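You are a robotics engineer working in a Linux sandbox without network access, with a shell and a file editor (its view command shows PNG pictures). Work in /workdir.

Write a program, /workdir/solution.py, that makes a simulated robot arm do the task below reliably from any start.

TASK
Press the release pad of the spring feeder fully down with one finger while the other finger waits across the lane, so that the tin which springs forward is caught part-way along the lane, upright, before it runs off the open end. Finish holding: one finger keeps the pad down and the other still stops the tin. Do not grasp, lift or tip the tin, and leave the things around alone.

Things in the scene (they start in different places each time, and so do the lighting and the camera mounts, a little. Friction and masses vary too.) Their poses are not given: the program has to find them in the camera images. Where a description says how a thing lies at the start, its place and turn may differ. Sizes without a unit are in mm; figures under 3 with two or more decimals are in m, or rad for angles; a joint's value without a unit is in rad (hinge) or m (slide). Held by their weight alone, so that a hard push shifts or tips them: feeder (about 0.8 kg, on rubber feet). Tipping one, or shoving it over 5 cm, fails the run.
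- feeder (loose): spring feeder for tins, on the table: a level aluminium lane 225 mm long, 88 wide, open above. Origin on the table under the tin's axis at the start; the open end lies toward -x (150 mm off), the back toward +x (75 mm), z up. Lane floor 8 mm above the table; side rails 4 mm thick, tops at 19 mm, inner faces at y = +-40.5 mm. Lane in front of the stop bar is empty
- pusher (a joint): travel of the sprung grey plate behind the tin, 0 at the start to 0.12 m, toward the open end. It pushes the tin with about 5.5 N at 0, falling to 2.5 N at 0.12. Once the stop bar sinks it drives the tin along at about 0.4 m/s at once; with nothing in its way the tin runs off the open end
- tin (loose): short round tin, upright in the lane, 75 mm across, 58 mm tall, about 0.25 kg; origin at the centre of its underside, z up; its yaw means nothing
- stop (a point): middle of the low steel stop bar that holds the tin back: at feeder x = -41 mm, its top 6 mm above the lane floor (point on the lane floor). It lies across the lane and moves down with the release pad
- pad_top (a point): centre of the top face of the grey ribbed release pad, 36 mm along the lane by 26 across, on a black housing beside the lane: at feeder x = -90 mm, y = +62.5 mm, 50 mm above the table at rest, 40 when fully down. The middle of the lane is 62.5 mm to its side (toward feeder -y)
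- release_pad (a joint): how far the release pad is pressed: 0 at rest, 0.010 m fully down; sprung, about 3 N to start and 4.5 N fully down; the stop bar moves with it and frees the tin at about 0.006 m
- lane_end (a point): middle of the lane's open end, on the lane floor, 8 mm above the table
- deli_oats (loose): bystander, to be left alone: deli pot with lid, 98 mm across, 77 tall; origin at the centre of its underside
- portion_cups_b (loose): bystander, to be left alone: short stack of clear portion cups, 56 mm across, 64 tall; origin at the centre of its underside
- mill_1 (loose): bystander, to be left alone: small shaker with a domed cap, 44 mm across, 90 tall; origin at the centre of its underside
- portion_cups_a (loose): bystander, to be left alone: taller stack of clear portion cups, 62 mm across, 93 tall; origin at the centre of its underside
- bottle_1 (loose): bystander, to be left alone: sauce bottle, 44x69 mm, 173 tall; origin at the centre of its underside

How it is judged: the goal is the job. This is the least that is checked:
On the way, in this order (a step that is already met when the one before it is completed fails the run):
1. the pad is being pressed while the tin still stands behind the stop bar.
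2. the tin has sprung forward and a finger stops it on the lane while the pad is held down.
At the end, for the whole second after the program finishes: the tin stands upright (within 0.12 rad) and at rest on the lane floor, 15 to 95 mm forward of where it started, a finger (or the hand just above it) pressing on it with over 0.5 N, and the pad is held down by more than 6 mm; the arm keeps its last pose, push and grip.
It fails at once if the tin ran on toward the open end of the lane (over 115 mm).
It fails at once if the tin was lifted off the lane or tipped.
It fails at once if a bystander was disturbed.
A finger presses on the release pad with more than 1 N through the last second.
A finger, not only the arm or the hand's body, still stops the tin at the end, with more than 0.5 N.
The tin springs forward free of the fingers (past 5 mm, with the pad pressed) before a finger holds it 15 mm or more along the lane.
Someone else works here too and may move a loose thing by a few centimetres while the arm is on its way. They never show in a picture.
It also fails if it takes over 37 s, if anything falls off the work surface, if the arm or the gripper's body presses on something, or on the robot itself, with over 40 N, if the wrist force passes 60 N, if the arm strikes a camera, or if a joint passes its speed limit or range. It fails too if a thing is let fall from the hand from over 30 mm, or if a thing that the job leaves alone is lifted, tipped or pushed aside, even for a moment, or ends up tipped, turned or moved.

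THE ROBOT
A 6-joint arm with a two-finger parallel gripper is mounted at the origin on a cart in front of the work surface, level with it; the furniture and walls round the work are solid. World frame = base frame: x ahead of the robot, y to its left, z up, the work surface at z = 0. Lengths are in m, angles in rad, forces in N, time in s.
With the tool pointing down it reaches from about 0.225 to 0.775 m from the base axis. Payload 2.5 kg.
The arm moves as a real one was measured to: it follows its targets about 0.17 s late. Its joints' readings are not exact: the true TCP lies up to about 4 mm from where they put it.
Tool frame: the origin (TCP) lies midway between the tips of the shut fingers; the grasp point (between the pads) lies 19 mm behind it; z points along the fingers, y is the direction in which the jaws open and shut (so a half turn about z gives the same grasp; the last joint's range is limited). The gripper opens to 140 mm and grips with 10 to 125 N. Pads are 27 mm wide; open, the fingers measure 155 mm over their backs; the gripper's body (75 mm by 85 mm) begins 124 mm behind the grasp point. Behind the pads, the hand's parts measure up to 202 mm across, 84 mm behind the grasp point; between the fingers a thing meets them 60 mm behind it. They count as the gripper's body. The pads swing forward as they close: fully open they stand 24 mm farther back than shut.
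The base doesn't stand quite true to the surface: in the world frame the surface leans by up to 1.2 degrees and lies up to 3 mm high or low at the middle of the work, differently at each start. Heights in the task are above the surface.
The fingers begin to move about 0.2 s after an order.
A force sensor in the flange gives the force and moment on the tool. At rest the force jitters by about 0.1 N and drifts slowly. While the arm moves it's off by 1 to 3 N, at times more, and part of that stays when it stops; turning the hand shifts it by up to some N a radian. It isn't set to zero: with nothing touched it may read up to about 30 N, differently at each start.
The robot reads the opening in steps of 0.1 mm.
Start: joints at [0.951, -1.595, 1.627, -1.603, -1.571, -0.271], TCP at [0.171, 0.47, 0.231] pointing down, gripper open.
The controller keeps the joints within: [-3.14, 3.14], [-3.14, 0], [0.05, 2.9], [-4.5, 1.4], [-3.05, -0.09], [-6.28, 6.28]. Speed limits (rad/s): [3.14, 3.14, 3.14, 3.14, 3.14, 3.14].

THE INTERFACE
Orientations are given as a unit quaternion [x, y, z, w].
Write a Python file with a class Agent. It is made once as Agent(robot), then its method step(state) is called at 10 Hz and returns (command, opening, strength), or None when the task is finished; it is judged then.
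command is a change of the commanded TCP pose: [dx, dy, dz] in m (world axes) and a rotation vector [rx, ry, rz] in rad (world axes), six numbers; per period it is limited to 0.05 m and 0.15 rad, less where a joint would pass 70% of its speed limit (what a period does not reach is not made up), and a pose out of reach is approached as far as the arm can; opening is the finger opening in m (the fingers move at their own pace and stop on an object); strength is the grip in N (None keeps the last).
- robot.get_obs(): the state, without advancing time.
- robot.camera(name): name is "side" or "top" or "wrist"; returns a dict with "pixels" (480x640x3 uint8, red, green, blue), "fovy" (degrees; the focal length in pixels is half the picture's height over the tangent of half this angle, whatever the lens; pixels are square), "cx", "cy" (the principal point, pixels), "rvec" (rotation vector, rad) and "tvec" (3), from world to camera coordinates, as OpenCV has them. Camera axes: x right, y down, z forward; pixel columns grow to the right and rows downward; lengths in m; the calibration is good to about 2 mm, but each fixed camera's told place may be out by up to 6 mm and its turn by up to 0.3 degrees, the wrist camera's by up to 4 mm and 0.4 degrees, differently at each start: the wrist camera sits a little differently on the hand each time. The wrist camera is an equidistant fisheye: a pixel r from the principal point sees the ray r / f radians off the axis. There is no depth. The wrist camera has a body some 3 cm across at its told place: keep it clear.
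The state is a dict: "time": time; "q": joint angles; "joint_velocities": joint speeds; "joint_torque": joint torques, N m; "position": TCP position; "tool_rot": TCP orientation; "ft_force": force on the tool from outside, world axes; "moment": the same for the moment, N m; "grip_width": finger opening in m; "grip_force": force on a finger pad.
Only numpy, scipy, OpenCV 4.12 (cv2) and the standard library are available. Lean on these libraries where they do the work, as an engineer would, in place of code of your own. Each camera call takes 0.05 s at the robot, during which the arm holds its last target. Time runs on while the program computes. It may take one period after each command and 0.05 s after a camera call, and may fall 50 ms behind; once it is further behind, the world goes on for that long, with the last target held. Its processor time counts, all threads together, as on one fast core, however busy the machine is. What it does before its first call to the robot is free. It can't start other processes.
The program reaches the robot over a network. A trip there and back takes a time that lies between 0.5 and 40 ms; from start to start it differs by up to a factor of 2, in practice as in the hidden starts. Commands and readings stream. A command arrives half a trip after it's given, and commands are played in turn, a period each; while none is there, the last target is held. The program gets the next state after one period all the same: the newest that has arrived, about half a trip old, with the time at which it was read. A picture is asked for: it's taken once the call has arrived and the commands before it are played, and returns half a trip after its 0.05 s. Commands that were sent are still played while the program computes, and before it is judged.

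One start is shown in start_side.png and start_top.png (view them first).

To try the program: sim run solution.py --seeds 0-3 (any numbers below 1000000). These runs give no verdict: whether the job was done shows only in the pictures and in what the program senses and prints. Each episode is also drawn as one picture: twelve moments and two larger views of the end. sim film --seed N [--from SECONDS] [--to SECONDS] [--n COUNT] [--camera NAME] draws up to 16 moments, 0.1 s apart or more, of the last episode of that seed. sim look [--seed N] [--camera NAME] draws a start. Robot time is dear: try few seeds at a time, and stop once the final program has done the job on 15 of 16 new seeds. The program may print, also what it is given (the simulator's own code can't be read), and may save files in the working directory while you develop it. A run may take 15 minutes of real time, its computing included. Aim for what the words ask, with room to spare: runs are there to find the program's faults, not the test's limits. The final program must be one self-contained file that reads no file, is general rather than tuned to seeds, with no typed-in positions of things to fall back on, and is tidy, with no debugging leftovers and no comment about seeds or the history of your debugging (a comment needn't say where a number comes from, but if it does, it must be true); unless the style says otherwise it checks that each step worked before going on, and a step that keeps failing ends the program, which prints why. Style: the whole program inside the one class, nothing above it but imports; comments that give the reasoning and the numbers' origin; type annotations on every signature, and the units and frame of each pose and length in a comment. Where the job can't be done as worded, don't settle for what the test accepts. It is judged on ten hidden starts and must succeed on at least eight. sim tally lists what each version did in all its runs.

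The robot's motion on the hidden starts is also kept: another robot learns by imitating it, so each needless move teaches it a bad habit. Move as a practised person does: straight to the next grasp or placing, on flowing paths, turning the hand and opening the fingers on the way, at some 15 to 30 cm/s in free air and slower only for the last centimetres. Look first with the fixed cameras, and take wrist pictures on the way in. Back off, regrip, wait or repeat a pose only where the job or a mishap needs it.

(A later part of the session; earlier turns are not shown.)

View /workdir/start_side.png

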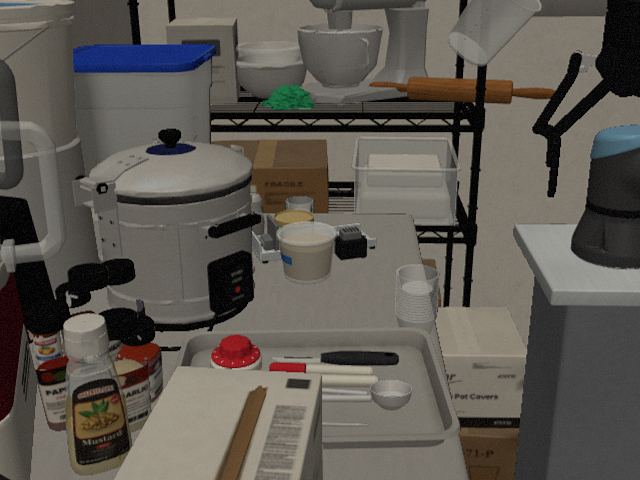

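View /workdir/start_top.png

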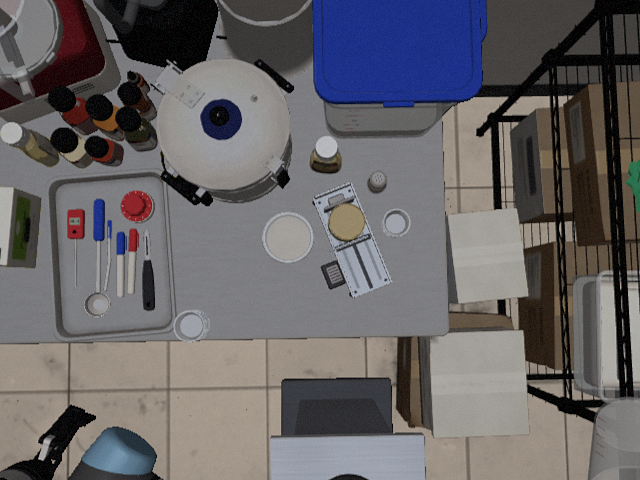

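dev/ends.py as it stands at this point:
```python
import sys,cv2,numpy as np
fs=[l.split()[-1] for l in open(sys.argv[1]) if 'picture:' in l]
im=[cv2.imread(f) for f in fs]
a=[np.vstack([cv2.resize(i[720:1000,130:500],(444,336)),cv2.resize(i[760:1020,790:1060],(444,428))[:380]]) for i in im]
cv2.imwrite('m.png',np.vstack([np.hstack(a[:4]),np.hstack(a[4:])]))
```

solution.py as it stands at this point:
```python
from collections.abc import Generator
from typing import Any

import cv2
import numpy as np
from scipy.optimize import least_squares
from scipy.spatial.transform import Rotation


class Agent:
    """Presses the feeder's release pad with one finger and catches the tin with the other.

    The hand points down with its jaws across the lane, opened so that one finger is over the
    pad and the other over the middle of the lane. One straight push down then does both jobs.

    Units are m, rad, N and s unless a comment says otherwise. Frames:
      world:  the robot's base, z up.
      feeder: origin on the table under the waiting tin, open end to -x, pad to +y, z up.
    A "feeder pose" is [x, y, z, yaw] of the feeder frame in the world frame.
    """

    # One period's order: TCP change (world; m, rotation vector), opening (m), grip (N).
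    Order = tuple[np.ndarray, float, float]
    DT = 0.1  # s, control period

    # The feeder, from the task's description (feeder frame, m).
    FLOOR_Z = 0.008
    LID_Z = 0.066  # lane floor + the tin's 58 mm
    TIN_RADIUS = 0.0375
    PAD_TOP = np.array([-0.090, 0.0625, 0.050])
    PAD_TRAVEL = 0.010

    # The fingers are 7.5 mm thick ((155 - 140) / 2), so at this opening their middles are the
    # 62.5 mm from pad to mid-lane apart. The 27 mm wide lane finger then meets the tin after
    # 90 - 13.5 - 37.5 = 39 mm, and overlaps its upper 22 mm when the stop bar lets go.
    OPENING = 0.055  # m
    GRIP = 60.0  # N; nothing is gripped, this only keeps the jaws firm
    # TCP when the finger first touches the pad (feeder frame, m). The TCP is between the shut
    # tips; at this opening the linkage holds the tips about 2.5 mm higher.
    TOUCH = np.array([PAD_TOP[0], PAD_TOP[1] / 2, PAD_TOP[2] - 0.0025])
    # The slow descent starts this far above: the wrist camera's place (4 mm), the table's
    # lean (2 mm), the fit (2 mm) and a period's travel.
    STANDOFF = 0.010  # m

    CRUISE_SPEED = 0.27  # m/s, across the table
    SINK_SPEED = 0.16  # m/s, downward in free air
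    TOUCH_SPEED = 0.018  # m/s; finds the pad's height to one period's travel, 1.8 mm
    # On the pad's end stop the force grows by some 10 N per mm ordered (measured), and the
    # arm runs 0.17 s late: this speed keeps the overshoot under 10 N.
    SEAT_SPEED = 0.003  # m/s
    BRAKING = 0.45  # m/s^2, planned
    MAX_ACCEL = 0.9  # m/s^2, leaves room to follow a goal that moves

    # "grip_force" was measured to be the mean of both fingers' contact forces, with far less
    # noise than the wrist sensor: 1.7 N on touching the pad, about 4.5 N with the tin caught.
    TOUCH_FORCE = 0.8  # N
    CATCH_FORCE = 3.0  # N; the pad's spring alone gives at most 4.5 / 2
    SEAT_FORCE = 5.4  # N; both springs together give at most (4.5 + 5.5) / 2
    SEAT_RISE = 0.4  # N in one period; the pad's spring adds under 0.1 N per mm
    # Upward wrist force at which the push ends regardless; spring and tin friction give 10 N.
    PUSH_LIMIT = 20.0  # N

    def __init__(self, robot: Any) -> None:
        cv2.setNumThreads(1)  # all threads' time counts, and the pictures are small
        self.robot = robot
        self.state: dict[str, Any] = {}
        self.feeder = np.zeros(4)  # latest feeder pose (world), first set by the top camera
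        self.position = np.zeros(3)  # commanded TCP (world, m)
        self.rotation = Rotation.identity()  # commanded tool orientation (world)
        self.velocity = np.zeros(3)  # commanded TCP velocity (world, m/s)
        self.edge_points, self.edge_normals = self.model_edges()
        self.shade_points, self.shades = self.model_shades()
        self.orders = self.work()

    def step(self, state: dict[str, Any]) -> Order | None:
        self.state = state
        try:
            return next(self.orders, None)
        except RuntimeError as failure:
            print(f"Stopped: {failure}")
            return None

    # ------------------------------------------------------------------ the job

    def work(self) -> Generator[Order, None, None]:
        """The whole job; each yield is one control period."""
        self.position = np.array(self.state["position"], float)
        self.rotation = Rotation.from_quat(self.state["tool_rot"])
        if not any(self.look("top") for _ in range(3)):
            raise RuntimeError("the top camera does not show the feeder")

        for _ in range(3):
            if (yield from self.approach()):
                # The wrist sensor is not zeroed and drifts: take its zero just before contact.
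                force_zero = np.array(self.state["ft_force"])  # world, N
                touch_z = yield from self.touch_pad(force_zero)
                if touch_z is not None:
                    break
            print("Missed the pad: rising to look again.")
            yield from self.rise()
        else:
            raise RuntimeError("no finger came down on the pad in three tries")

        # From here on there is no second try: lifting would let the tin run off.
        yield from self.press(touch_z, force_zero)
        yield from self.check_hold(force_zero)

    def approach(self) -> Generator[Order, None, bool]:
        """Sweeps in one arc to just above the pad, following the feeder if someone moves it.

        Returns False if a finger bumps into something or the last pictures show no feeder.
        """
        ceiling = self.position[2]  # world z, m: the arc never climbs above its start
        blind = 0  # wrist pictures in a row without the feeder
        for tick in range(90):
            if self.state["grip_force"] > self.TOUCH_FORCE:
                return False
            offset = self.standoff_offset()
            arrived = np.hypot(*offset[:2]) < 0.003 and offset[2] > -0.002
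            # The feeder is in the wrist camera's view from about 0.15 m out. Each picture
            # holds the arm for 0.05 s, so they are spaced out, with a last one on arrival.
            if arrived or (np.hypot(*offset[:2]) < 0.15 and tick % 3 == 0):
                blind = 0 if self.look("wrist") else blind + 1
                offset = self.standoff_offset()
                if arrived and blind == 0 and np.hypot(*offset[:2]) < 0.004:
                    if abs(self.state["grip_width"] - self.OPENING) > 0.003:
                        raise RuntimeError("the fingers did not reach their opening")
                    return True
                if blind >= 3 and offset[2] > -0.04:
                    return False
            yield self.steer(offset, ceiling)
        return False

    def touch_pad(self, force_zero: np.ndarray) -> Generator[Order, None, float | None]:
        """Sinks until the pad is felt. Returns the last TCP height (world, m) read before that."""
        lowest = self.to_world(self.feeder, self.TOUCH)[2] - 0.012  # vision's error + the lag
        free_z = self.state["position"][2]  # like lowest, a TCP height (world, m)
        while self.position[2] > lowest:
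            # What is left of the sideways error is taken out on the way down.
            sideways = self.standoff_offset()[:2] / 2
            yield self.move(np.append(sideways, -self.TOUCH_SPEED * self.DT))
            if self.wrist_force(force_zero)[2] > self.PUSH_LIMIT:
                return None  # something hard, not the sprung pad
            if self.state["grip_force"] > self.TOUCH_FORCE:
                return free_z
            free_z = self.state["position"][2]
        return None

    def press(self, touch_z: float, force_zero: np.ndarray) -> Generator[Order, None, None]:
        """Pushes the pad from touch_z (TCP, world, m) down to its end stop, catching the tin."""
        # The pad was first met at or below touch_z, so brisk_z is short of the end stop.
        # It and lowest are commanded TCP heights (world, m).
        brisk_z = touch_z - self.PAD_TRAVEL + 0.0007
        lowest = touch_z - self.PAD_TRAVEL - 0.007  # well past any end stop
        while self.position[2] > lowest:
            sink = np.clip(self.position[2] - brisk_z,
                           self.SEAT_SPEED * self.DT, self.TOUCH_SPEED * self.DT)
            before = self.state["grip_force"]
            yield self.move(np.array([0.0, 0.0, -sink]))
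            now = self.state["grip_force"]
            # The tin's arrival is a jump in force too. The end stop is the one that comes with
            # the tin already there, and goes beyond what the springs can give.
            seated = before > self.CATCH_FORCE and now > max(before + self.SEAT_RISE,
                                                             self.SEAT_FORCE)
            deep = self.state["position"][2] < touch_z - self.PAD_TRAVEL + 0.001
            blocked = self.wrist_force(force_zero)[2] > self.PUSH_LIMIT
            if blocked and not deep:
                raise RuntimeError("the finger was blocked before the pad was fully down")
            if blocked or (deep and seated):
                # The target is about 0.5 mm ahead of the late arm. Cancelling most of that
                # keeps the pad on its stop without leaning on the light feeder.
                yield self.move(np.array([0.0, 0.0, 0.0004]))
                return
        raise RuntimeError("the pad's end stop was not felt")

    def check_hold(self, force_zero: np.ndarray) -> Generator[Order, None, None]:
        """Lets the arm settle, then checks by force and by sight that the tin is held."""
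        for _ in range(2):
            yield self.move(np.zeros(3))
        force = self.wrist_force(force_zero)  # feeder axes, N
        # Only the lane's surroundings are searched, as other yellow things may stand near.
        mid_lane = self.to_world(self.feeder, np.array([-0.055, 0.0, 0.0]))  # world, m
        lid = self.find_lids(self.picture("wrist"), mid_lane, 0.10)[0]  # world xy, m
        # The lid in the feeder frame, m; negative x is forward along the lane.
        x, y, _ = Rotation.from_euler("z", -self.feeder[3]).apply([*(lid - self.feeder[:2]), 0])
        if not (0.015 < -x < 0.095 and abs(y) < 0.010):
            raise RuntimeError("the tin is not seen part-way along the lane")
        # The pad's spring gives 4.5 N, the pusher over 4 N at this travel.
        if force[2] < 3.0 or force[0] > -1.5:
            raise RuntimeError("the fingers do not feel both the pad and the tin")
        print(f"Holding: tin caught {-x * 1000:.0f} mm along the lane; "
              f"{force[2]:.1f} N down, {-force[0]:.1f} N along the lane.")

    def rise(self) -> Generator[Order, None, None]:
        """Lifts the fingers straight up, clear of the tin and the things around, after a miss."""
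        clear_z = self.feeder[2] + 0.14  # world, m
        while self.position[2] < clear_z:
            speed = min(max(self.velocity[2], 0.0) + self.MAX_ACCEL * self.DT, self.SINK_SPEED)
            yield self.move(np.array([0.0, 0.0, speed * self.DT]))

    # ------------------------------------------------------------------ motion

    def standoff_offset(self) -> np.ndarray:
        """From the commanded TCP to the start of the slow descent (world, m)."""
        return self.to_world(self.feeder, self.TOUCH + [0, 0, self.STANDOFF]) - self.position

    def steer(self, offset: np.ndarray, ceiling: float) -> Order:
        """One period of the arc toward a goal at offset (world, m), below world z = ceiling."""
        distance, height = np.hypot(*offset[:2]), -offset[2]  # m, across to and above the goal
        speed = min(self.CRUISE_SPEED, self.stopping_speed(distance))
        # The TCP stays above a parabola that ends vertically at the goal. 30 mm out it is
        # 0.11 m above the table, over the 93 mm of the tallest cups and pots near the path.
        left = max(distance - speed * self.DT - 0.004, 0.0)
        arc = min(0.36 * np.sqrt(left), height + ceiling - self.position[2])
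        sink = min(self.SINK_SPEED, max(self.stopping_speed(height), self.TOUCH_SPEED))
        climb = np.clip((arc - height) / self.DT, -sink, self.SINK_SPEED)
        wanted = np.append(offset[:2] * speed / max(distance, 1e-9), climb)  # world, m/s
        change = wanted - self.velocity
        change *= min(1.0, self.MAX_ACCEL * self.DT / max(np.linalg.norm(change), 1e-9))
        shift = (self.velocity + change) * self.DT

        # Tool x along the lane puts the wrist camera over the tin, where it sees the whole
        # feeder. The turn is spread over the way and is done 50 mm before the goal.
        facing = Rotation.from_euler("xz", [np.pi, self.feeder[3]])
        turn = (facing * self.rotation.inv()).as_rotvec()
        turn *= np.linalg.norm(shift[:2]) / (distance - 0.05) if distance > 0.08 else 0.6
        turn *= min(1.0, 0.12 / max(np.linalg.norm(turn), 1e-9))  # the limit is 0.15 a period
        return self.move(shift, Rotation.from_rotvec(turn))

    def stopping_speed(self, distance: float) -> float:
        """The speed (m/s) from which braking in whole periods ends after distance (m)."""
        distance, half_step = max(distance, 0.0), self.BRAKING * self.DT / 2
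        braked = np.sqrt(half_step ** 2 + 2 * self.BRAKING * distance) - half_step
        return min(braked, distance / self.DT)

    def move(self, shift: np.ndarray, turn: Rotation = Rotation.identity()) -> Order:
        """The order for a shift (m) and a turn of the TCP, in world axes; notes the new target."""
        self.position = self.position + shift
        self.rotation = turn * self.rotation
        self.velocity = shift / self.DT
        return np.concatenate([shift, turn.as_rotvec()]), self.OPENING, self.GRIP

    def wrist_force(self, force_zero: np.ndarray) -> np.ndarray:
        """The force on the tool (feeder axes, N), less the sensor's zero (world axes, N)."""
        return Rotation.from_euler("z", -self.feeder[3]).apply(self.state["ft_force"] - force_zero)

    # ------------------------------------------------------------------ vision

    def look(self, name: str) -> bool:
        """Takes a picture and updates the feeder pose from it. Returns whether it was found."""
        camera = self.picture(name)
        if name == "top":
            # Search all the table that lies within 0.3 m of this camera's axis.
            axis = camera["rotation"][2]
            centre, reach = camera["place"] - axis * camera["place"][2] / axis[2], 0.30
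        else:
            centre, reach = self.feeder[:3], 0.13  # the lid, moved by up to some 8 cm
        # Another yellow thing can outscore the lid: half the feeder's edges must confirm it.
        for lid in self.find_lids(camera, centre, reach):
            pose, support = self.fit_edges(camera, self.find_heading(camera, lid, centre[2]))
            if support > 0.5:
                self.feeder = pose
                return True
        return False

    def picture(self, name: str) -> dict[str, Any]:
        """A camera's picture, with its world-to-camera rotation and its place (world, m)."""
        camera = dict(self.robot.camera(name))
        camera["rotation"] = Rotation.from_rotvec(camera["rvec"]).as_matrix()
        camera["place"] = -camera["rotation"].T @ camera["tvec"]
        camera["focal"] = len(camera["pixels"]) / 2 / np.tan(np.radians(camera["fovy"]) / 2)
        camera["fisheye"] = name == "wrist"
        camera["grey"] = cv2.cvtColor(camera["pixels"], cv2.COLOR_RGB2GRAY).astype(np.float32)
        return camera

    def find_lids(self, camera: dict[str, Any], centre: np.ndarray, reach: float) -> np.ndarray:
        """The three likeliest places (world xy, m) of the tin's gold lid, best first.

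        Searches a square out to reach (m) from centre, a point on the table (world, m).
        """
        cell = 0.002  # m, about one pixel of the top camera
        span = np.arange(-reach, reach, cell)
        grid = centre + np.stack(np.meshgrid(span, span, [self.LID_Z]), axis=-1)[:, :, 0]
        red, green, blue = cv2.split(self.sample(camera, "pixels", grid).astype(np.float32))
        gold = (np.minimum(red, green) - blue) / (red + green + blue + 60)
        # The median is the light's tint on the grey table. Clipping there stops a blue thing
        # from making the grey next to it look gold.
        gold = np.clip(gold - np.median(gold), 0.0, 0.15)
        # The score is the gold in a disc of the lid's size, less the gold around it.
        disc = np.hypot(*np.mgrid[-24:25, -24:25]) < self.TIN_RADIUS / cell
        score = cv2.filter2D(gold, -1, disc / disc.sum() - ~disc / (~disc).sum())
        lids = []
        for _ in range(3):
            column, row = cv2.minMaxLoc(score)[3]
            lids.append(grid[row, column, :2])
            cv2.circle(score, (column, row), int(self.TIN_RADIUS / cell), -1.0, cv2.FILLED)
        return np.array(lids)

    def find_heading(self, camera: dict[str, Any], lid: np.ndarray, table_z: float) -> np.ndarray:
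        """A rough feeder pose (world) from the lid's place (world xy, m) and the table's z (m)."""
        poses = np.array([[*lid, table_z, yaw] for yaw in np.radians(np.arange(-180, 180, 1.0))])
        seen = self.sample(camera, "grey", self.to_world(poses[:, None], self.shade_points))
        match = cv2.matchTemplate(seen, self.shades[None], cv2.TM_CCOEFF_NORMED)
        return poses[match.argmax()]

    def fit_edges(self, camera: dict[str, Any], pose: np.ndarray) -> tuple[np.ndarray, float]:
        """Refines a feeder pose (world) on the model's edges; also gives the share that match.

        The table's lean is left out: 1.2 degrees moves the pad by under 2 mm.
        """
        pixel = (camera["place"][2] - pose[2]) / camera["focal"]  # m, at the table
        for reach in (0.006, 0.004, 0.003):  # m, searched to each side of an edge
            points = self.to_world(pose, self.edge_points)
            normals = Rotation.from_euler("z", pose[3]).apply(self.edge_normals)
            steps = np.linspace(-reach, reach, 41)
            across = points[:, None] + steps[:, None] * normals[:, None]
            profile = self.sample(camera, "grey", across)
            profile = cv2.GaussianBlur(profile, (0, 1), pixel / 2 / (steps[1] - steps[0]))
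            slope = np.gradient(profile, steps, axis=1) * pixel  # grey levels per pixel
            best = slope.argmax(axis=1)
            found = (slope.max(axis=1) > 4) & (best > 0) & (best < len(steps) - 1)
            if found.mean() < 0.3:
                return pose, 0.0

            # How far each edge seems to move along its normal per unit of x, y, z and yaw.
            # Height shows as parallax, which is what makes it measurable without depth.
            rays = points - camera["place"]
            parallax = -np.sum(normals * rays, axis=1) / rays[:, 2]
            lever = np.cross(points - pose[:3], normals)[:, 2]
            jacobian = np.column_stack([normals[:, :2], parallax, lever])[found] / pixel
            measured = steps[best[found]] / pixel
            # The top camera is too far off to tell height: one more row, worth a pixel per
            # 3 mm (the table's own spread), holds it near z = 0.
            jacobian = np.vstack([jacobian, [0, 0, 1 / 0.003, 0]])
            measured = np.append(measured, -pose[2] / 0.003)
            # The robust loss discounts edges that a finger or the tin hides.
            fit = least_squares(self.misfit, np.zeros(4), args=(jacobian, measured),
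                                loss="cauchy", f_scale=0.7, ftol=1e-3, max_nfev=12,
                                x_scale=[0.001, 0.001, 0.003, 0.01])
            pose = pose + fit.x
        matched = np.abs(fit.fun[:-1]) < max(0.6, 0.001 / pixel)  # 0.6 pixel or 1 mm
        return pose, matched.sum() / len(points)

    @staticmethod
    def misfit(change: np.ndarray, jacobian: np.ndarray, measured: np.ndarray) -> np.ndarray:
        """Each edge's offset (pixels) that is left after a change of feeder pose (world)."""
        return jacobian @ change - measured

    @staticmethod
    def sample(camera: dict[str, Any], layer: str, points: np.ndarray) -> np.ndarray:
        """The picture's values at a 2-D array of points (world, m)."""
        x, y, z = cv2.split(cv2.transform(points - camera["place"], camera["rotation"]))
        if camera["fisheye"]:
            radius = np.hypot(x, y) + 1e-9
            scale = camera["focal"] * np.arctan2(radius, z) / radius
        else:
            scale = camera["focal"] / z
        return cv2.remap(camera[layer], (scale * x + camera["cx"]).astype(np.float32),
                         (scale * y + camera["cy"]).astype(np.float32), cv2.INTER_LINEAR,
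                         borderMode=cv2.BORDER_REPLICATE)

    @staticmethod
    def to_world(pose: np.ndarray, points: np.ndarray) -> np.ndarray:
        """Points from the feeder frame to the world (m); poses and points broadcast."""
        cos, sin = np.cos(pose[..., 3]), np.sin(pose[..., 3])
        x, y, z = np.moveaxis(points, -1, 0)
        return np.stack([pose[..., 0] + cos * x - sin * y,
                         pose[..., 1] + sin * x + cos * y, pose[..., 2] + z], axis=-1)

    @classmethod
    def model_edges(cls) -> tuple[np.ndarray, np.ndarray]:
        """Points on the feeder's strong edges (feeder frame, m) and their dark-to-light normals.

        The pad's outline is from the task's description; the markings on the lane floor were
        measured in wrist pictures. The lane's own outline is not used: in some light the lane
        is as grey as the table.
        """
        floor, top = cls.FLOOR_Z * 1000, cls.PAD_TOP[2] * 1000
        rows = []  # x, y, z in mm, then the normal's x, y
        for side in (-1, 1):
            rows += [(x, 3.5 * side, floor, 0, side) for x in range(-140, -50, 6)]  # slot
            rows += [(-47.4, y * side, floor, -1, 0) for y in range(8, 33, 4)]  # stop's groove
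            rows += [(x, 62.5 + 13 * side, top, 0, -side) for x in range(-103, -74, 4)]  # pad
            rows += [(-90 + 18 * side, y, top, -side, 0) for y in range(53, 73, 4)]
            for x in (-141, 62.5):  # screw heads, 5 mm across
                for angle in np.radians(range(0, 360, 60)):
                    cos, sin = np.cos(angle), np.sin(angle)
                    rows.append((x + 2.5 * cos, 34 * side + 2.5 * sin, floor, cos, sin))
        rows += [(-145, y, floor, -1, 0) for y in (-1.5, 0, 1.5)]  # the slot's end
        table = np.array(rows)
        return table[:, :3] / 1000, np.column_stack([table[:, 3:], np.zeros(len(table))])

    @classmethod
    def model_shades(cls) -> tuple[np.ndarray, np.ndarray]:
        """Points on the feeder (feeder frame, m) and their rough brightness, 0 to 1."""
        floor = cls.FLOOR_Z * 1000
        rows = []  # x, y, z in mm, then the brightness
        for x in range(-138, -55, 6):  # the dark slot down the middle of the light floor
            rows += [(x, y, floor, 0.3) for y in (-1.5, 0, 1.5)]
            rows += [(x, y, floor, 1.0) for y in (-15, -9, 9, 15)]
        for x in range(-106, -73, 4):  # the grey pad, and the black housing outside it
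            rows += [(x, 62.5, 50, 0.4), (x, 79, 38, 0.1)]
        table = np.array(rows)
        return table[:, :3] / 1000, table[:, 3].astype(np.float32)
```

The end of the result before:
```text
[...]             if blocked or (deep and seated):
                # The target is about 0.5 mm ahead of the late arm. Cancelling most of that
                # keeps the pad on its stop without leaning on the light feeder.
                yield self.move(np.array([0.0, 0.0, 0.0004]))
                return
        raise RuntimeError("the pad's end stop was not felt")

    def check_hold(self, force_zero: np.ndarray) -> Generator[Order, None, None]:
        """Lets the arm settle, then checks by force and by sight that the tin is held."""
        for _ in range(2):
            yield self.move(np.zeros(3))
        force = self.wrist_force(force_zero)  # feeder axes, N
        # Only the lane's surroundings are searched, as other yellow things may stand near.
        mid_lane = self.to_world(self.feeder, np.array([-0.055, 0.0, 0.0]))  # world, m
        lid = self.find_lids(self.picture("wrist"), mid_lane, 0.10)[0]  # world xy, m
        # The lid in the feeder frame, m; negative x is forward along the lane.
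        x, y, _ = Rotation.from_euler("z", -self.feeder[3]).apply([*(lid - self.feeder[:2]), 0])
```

```bash
cd /workdir; python3 - <<'E'
s=open('solution.py').read()
s=s.replace('''"grip_force" was measured to be the mean of both fingers' contact forces, with far less
    # noise than the wrist sensor: 1.7 N on touching the pad, about 4.5 N with the tin caught.''','''"grip_force" behaves as the mean of both fingers' contact forces, with far less noise than
    # the wrist sensor: measured 1.7 N on touching the pad, about 4.5 N with the tin caught.''')
open('solution.py','w').write(s)
E
cat > dev/ends.py <<'E'
import sys,cv2,numpy as np,subprocess
a=[]
for l in open(sys.argv[1]):
    if 'picture:' not in l: continue
    i=cv2.imread(l.split()[-1])
    f=subprocess.check_output(['sim','look','--seed',l.split()[1],'--camera','top'],text=True).split()[-1]
    s=cv2.resize(cv2.imread(f),(600,450),interpolation=cv2.INTER_AREA);e=i[675:1125,600:1200]
    g=lambda x:cv2.cvtColor(x,cv2.COLOR_BGR2GRAY)
    o=np.dstack([g(e),g(e),g(s)])
    a.append(np.vstack([cv2.resize(i[720:1000,130:500],(444,336)),cv2.resize(o[90:340,150:450],(444,370))]))
cv2.imwrite(sys.argv[2],np.vstack([np.hstack(a[:4]),np.hstack(a[4:])]))
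E
sim run solution.py --seeds 3000-3007 | tee r1.txt | grep -v 'printed:\|drawn'; python3 dev/ends.py r1.txt m.png
```

View /workdir/m.png

```text
seed 3000: ran (6.07 s)
  peaks (forces smoothed over 0.04 s; joint_speed as a share of its limit): {'wrist_N': 18.03, 'joint_speed': 0.21}
    Holding: tin caught 37 mm along the lane; 13.0 N down, 7.9 N along the lane.
seed 3001: ran (6.02 s)
  peaks (forces smoothed over 0.04 s; joint_speed as a share of its limit): {'wrist_N': 19.39, 'joint_speed': 0.2}
    Holding: tin caught 40 mm along the lane; 13.9 N down, 7.9 N along the lane.
seed 3002: ran (6.5 s, 0.08 s of it while the program computed)
  peaks (forces smoothed over 0.04 s; joint_speed as a share of its limit): {'wrist_N': 17.18, 'joint_speed': 0.22}
    Holding: tin caught 37 mm along the lane; 12.5 N down, 7.9 N along the lane.
seed 3003: ran (6.27 s, 0.06 s of it while the program computed)
  peaks (forces smoothed over 0.04 s; joint_speed as a share of its limit): {'wrist_N': 17.89, 'joint_speed': 0.21}
    Holding: tin caught 40 mm along the lane; 11.7 N down, 7.0 N along the lane.
seed 3004: ran (6.07 s)
  peaks (forces smoothed over 0.04 s; joint_speed as a share of its limit): {'wrist_N': 18.64, 'joint_speed': 0.2}
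    Holding: tin caught 37 mm along the lane; 13.2 N down, 8.2 N along the lane.
seed 3005: ran (6.26 s)
  peaks (forces smoothed over 0.04 s; joint_speed as a share of its limit): {'wrist_N': 17.59, 'joint_speed': 0.2}
    Holding: tin caught 39 mm along the lane; 12.5 N down, 8.2 N along the lane.
seed 3006: ran (5.26 s)
  peaks (forces smoothed over 0.04 s; joint_speed as a share of its limit): {'wrist_N': 11.55, 'joint_speed': 0.23}
    Stopped: the finger was blocked before the pad was fully down
seed 3007: ran (6.11 s)
  peaks (forces smoothed over 0.04 s; joint_speed as a share of its limit): {'wrist_N': 20.35, 'joint_speed': 0.2}
    Holding: tin caught 37 mm along the lane; 14.2 N down, 10.0 N along the lane.
8 run
```

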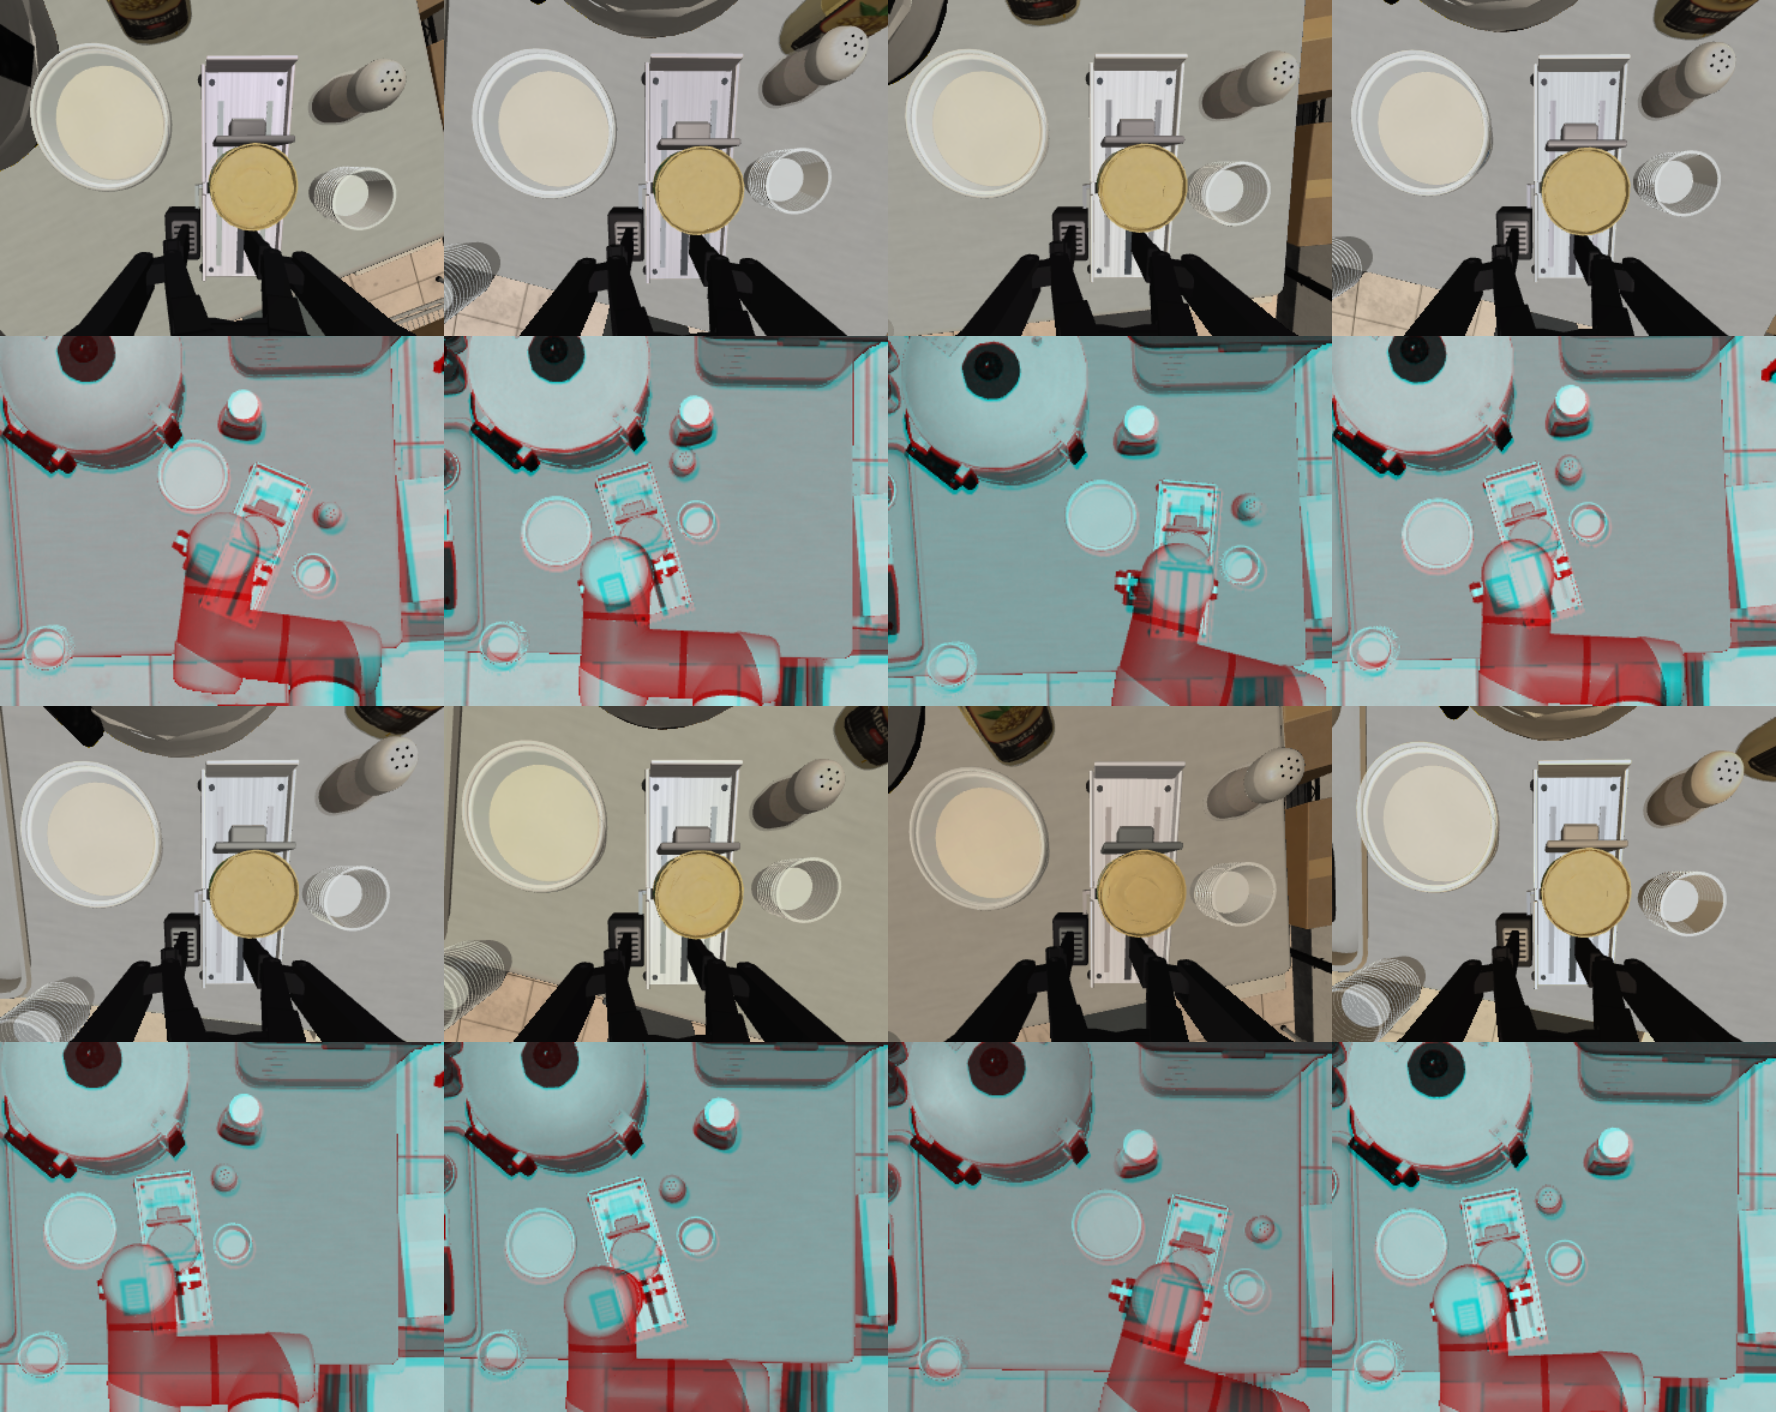

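```bash
cd /workdir; python3 - <<'E'
s=open('solution.py').read()
def rep(a,b):
    global s
    assert a in s,a
    s=s.replace(a,b)
rep("""            before = self.state["grip_force"]
""","""            before, push_before = self.state["grip_force"], self.wrist_force(force_zero)[2]
""")
rep("""            now = self.state["grip_force"]
""","""            now, push_now = self.state["grip_force"], self.wrist_force(force_zero)[2]
""")
rep("""            blocked = self.wrist_force(force_zero)[2] > self.PUSH_LIMIT
""","""            # A single high reading can be the tin's impact; a blockage lasts.
            blocked = min(push_before, push_now) > self.PUSH_LIMIT
""")
open('solution.py','w').write(s)
E
cat solution.py dev/tail.py > dev/logged.py; sim run dev/logged.py --seeds 3006 | tail -20
```

```text
       3.56 cmd 45.7 z 48.58 [-2.1 -0.   2.5] 1.62
       3.66 cmd 43.9 z 46.87 [-2.2 -0.2  3. ] 1.75
       3.76 cmd 42.1 z 45.08 [-2.6 -0.1  3.2] 1.87
       3.86 cmd 41.0 z 43.35 [-2.2  0.4  3.4] 1.97
       3.96 cmd 40.7 z 42.05 [-12.5   2.5  26.4] 21.39
       4.06 cmd 40.4 z 41.24 [-5.9 -0.1  8. ] 4.28
       4.16 cmd 40.1 z 40.82 [-6.1  0.3  8.3] 4.38
       4.26 cmd 39.8 z 40.48 [-6.3  0.   8.5] 4.44
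       4.36 cmd 39.5 z 40.18 [-5.9  0.2  8.4] 4.5
       4.46 cmd 39.2 z 39.87 [-6.2  0.6  8.3] 4.54
       4.56 cmd 38.9 z 39.57 [-5.8  0.2  8.7] 4.59
       4.66 cmd 38.6 z 39.28 [-6.1  0.1  8.5] 4.64
       4.76 cmd 38.3 z 38.98 [-6.4 -0.3  8.7] 4.69
       4.86 cmd 38.0 z 38.73 [-7.7  0.5 11.8] 6.41
       4.96 cmd 38.4 z 38.63 [-9.6 -0.  14.7] 7.79
       5.06 cmd 38.4 z 38.67 [-8.3  0.4 12. ] 7.02
    Holding: tin caught 39 mm along the lane; 11.4 N down, 7.9 N along the lane.
       5.16 cmd 38.4 z 38.69 [-7.9 -0.3 11.4] 6.68
seed 3006 drawn, picture: /workdir/pics/film_33_3006.png
1 run
```

```bash
cd /workdir; sim run solution.py --seeds 4000-4007 | tee r1.txt | grep -v 'printed:\|drawn' | sed 's/peaks (.*)://'; python3 dev/ends.py r1.txt m.png
```

View /workdir/m.png

```text
seed 4000: ran (6.01 s, 0.09 s of it while the program computed)
   {'wrist_N': 17.81, 'joint_speed': 0.2}
    Holding: tin caught 36 mm along the lane; 13.1 N down, 8.0 N along the lane.
seed 4001: ran (6.01 s)
   {'wrist_N': 18.37, 'joint_speed': 0.21}
    Holding: tin caught 38 mm along the lane; 12.5 N down, 7.7 N along the lane.
seed 4002: ran (6.53 s, 0.23 s of it while the program computed)
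   {'wrist_N': 18.41, 'joint_speed': 0.22}
    Holding: tin caught 40 mm along the lane; 14.6 N down, 8.0 N along the lane.
seed 4003: ran (6.22 s)
   {'wrist_N': 20.63, 'joint_speed': 0.23}
    Holding: tin caught 39 mm along the lane; 15.0 N down, 9.3 N along the lane.
seed 4004: ran (6.31 s)
   {'wrist_N': 16.55, 'joint_speed': 0.21}
    Holding: tin caught 36 mm along the lane; 11.1 N down, 6.7 N along the lane.
seed 4005: ran (6.56 s)
   {'wrist_N': 17.34, 'joint_speed': 0.22}
    Holding: tin caught 38 mm along the lane; 13.1 N down, 7.6 N along the lane.
seed 4006: ran (6.51 s)
   {'wrist_N': 19.05, 'joint_speed': 0.22}
    Holding: tin caught 38 mm along the lane; 13.1 N down, 6.4 N along the lane.
seed 4007: ran (6.87 s, 0.31 s of it while the program computed)
   {'wrist_N': 22.37, 'joint_speed': 0.24}
    Holding: tin caught 36 mm along the lane; 16.6 N down, 8.7 N along the lane.
8 run
```

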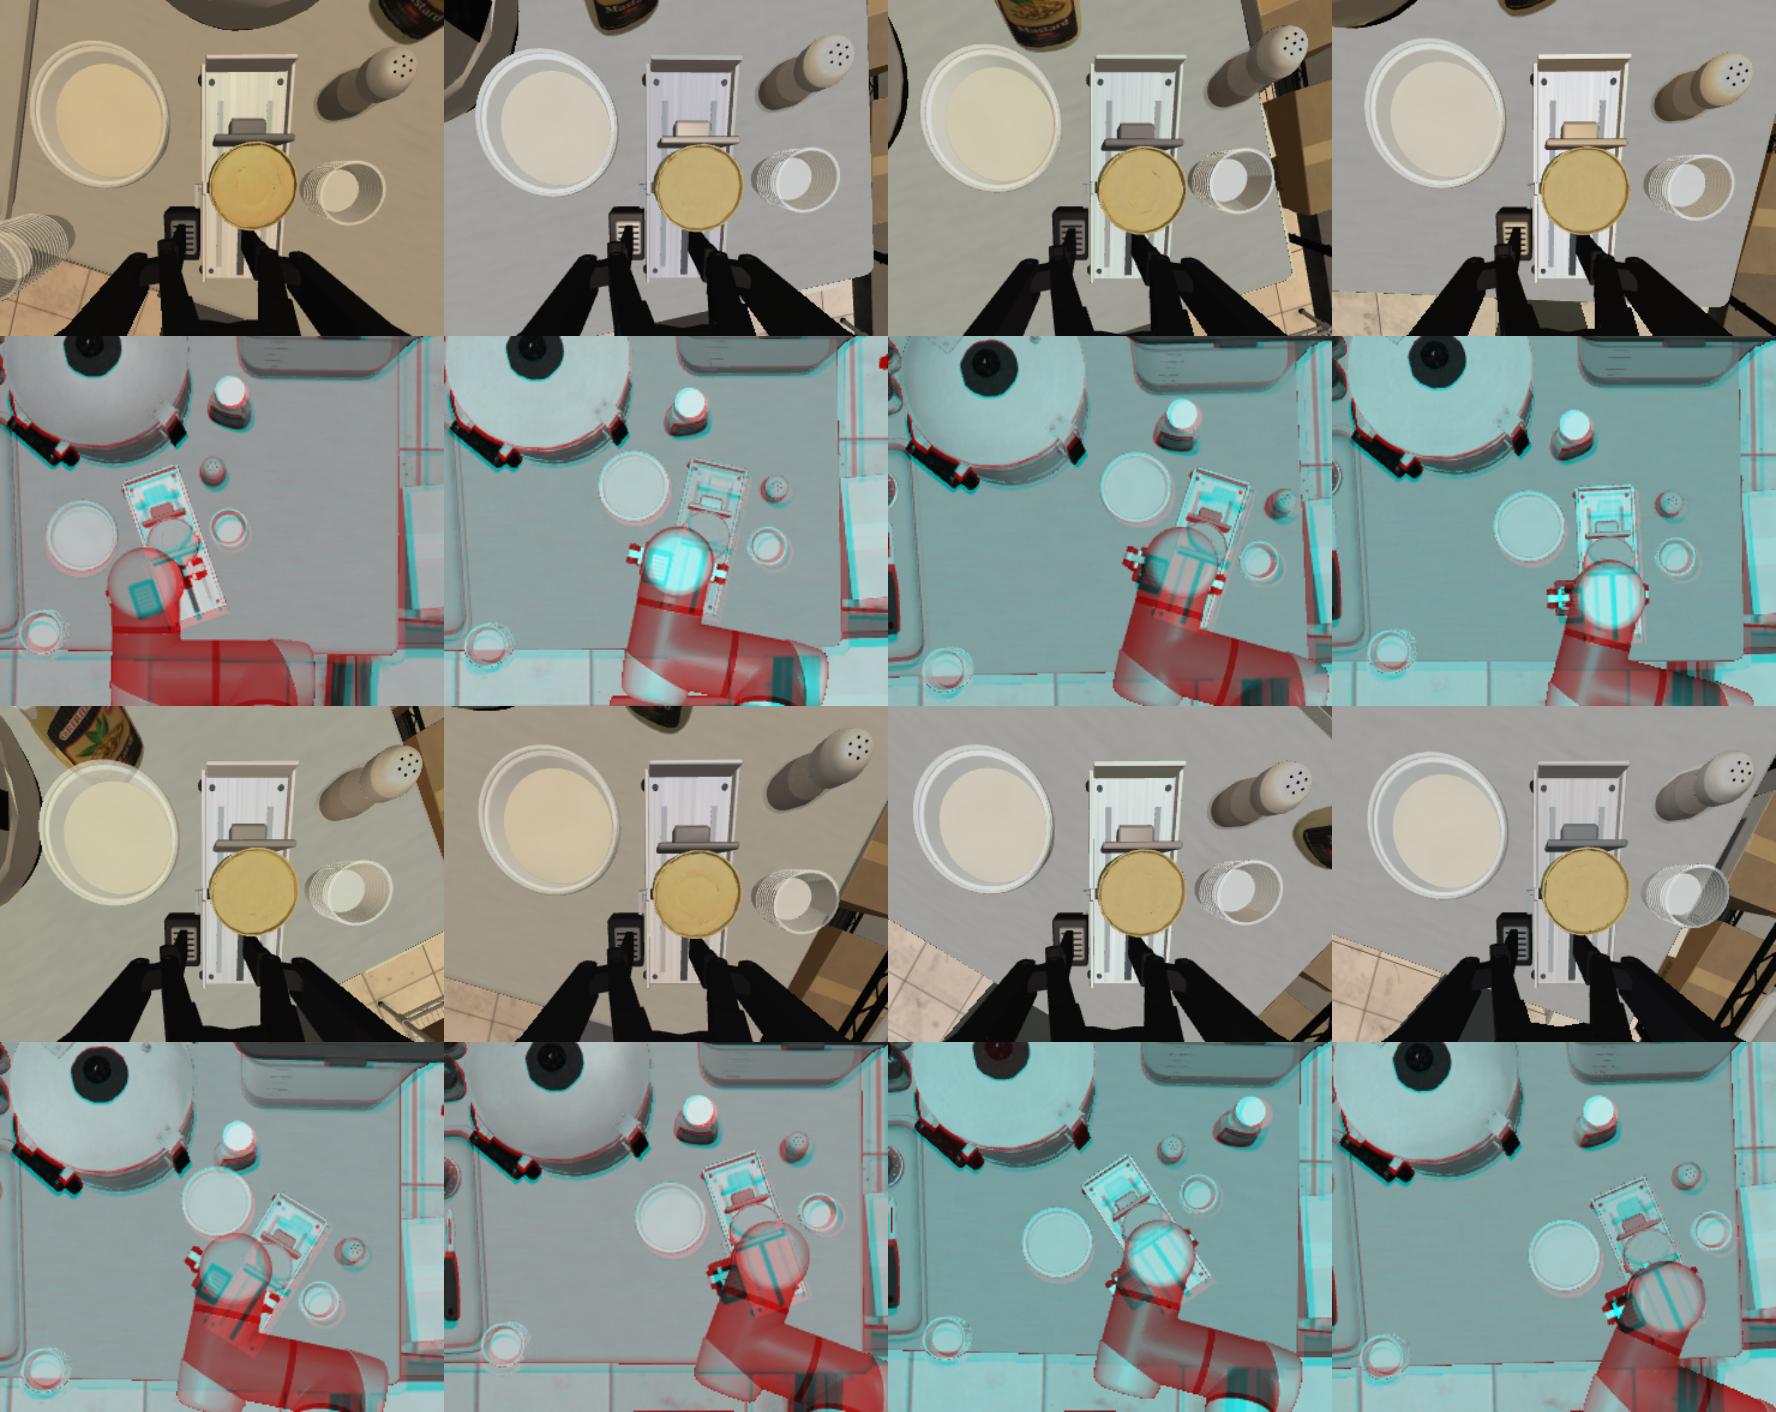

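```bash
cd /workdir; sim run solution.py --seeds 4008-4015 | tee r2.txt | grep -v 'printed:\|drawn' | sed 's/peaks (.*)://'; python3 dev/ends.py r2.txt m.png; sim tally | tail -30; awk 'length>100' solution.py
```

View /workdir/m.png

```text
seed 4008: ran (5.83 s, 0.22 s of it while the program computed)
   {'wrist_N': 18.43, 'joint_speed': 0.2}
    Holding: tin caught 39 mm along the lane; 12.1 N down, 7.4 N along the lane.
seed 4009: ran (6.65 s, 0.24 s of it while the program computed)
   {'wrist_N': 18.37, 'joint_speed': 0.22}
    Holding: tin caught 35 mm along the lane; 12.7 N down, 8.4 N along the lane.
seed 4010: ran (7.16 s, 0.24 s of it while the program computed)
   {'wrist_N': 16.25, 'joint_speed': 0.23}
    Holding: tin caught 38 mm along the lane; 11.8 N down, 6.2 N along the lane.
seed 4011: ran (6.2 s, 0.18 s of it while the program computed)
   {'wrist_N': 19.89, 'joint_speed': 0.22}
    Holding: tin caught 40 mm along the lane; 14.6 N down, 9.4 N along the lane.
seed 4012: ran (5.61 s)
   {'wrist_N': 17.28, 'joint_speed': 0.22}
    Holding: tin caught 39 mm along the lane; 12.5 N down, 6.9 N along the lane.
seed 4013: ran (6.31 s)
   {'wrist_N': 17.26, 'joint_speed': 0.24}
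    Holding: tin caught 37 mm along the lane; 11.1 N down, 8.3 N along the lane.
seed 4014: ran (6.02 s)
   {'wrist_N': 16.92, 'joint_speed': 0.2}
    Holding: tin caught 37 mm along the lane; 11.7 N down, 7.7 N along the lane.
seed 4015: ran (6.82 s, 0.12 s of it while the program computed)
   {'wrist_N': 20.12, 'joint_speed': 0.22}
    Holding: tin caught 37 mm along the lane; 14.1 N down, 8.7 N along the lane.
8 run
version 1, dev/grab.py: 2 runs, on seeds 0-1; peak wrist force 0 N, highest fall 0 mm, largest shift of a thing to be left alone 0 mm
version 2, dev/probe.py: 1 runs, on seeds 0; peak wrist force 23 N, highest fall 0 mm, largest shift of a thing to be left alone 0 mm
version 3, dev/logged.py: 4 runs, on seeds 1-4; peak wrist force 25 N, highest fall 0 mm, largest shift of a thing to be left alone 0 mm
version 4, dev/logged.py: 6 runs, on seeds 100-105; peak wrist force 20 N, highest fall 0 mm, largest shift of a thing to be left alone 0 mm
version 5, dev/f1.py: 1 runs, on seeds 106; peak wrist force 19 N, highest fall 0 mm, largest shift of a thing to be left alone 0 mm
version 6, solution.py: 8 runs, on seeds 2000-2007; peak wrist force 20 N, highest fall 0 mm, largest shift of a thing to be left alone 0 mm
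version 7, dev/logged.py: 1 runs, on seeds 2007; peak wrist force 12 N, highest fall 0 mm, largest shift of a thing to be left alone 0 mm
version 8, dev/logged.py: 1 runs, on seeds 2007; peak wrist force 19 N, highest fall 0 mm, largest shift of a thing to be left alone 0 mm
version 9, solution.py: 8 runs, on seeds 3000-3007; peak wrist force 20 N, highest fall 0 mm, largest shift of a thing to be left alone 0 mm
version 10, dev/logged.py: 1 runs, on seeds 3006; peak wrist force 18 N, highest fall 0 mm, largest shift of a thing to be left alone 0 mm
version 11, solution.py as it stands: 16 runs, on seeds 4000-4015; peak wrist force 22 N, highest fall 0 mm, largest shift of a thing to be left alone 0 mm
```

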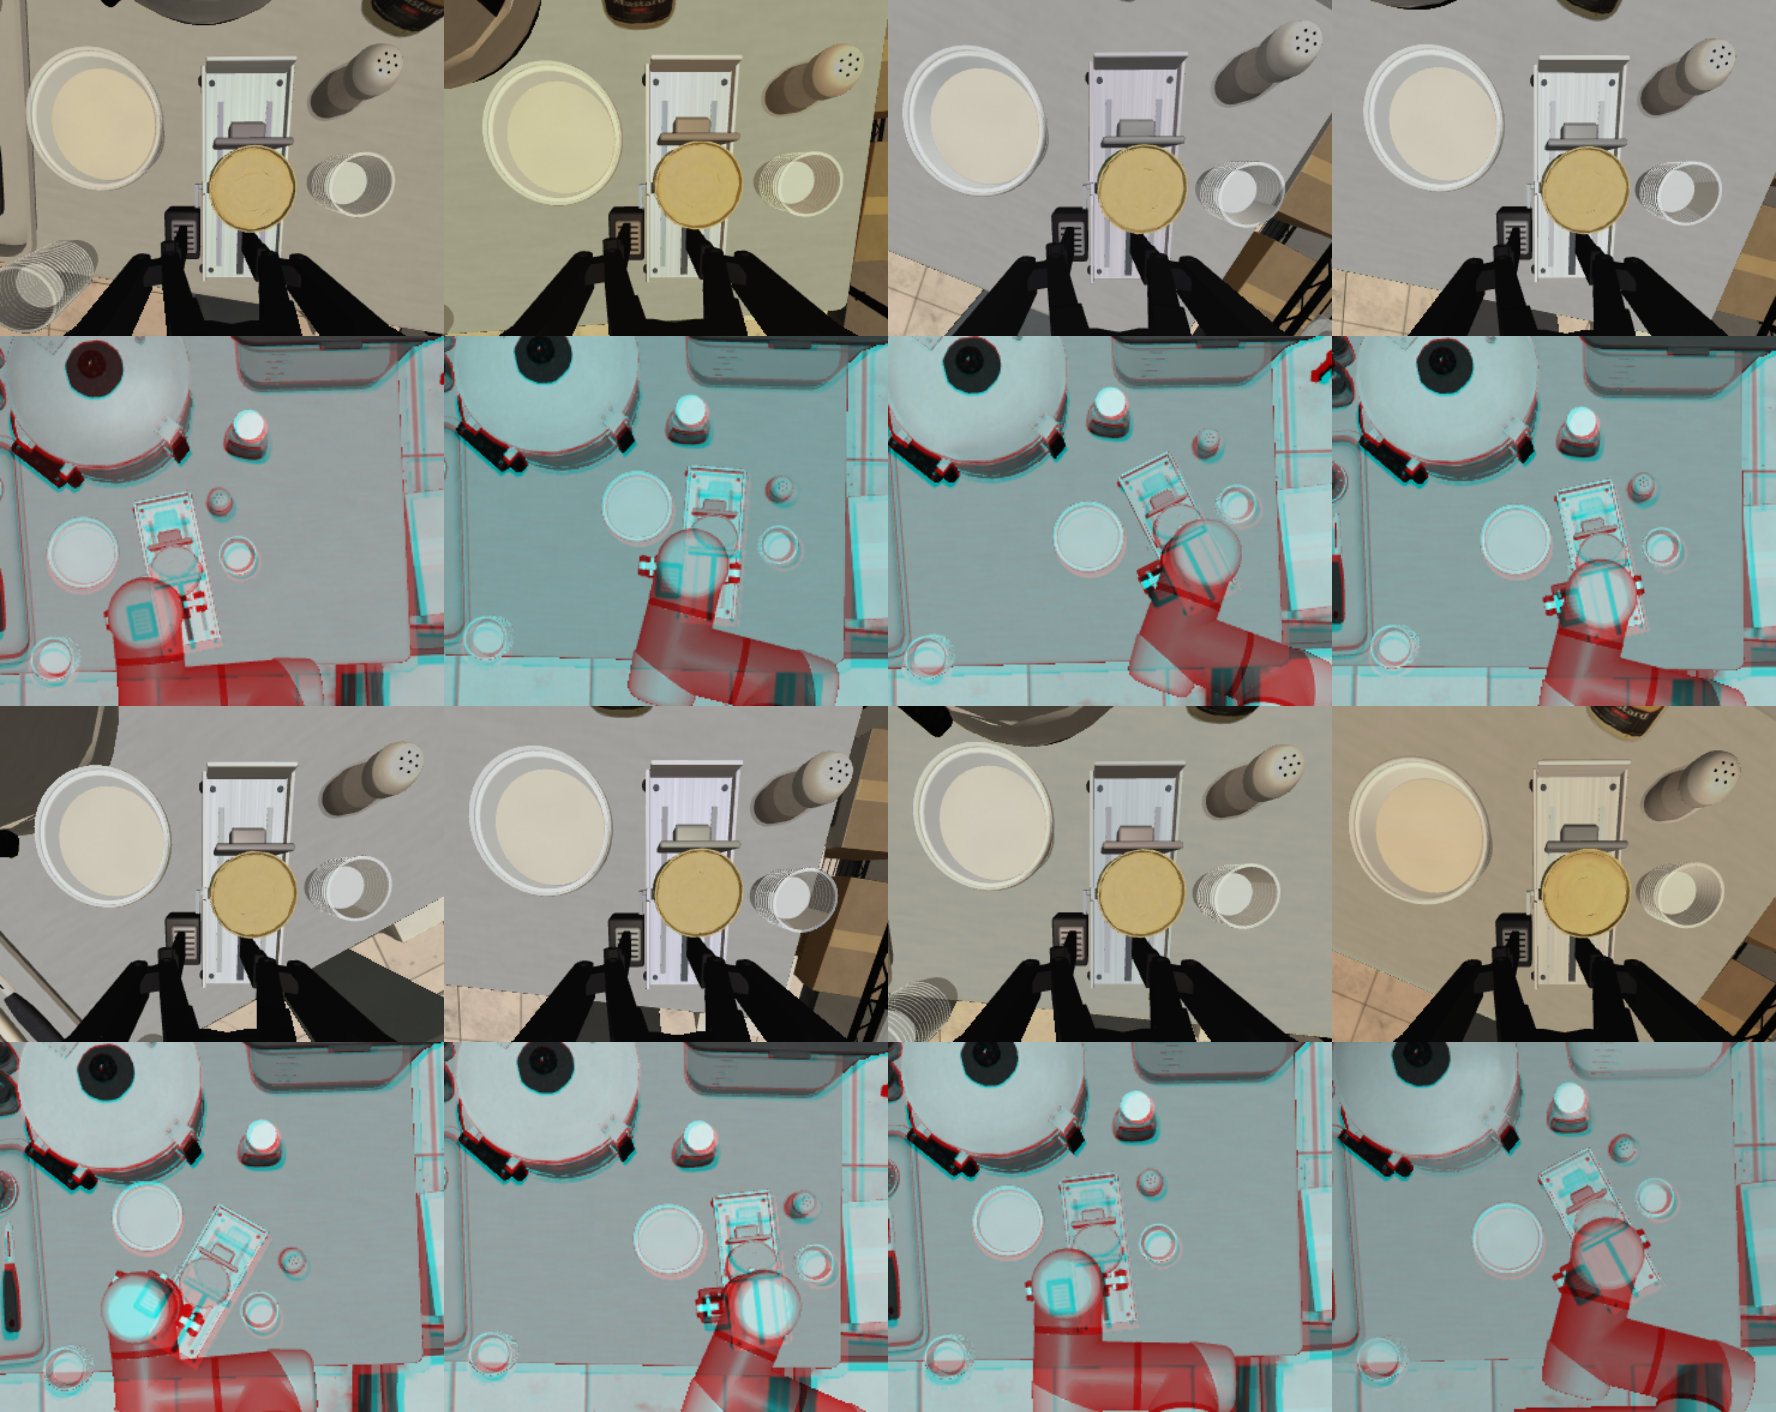

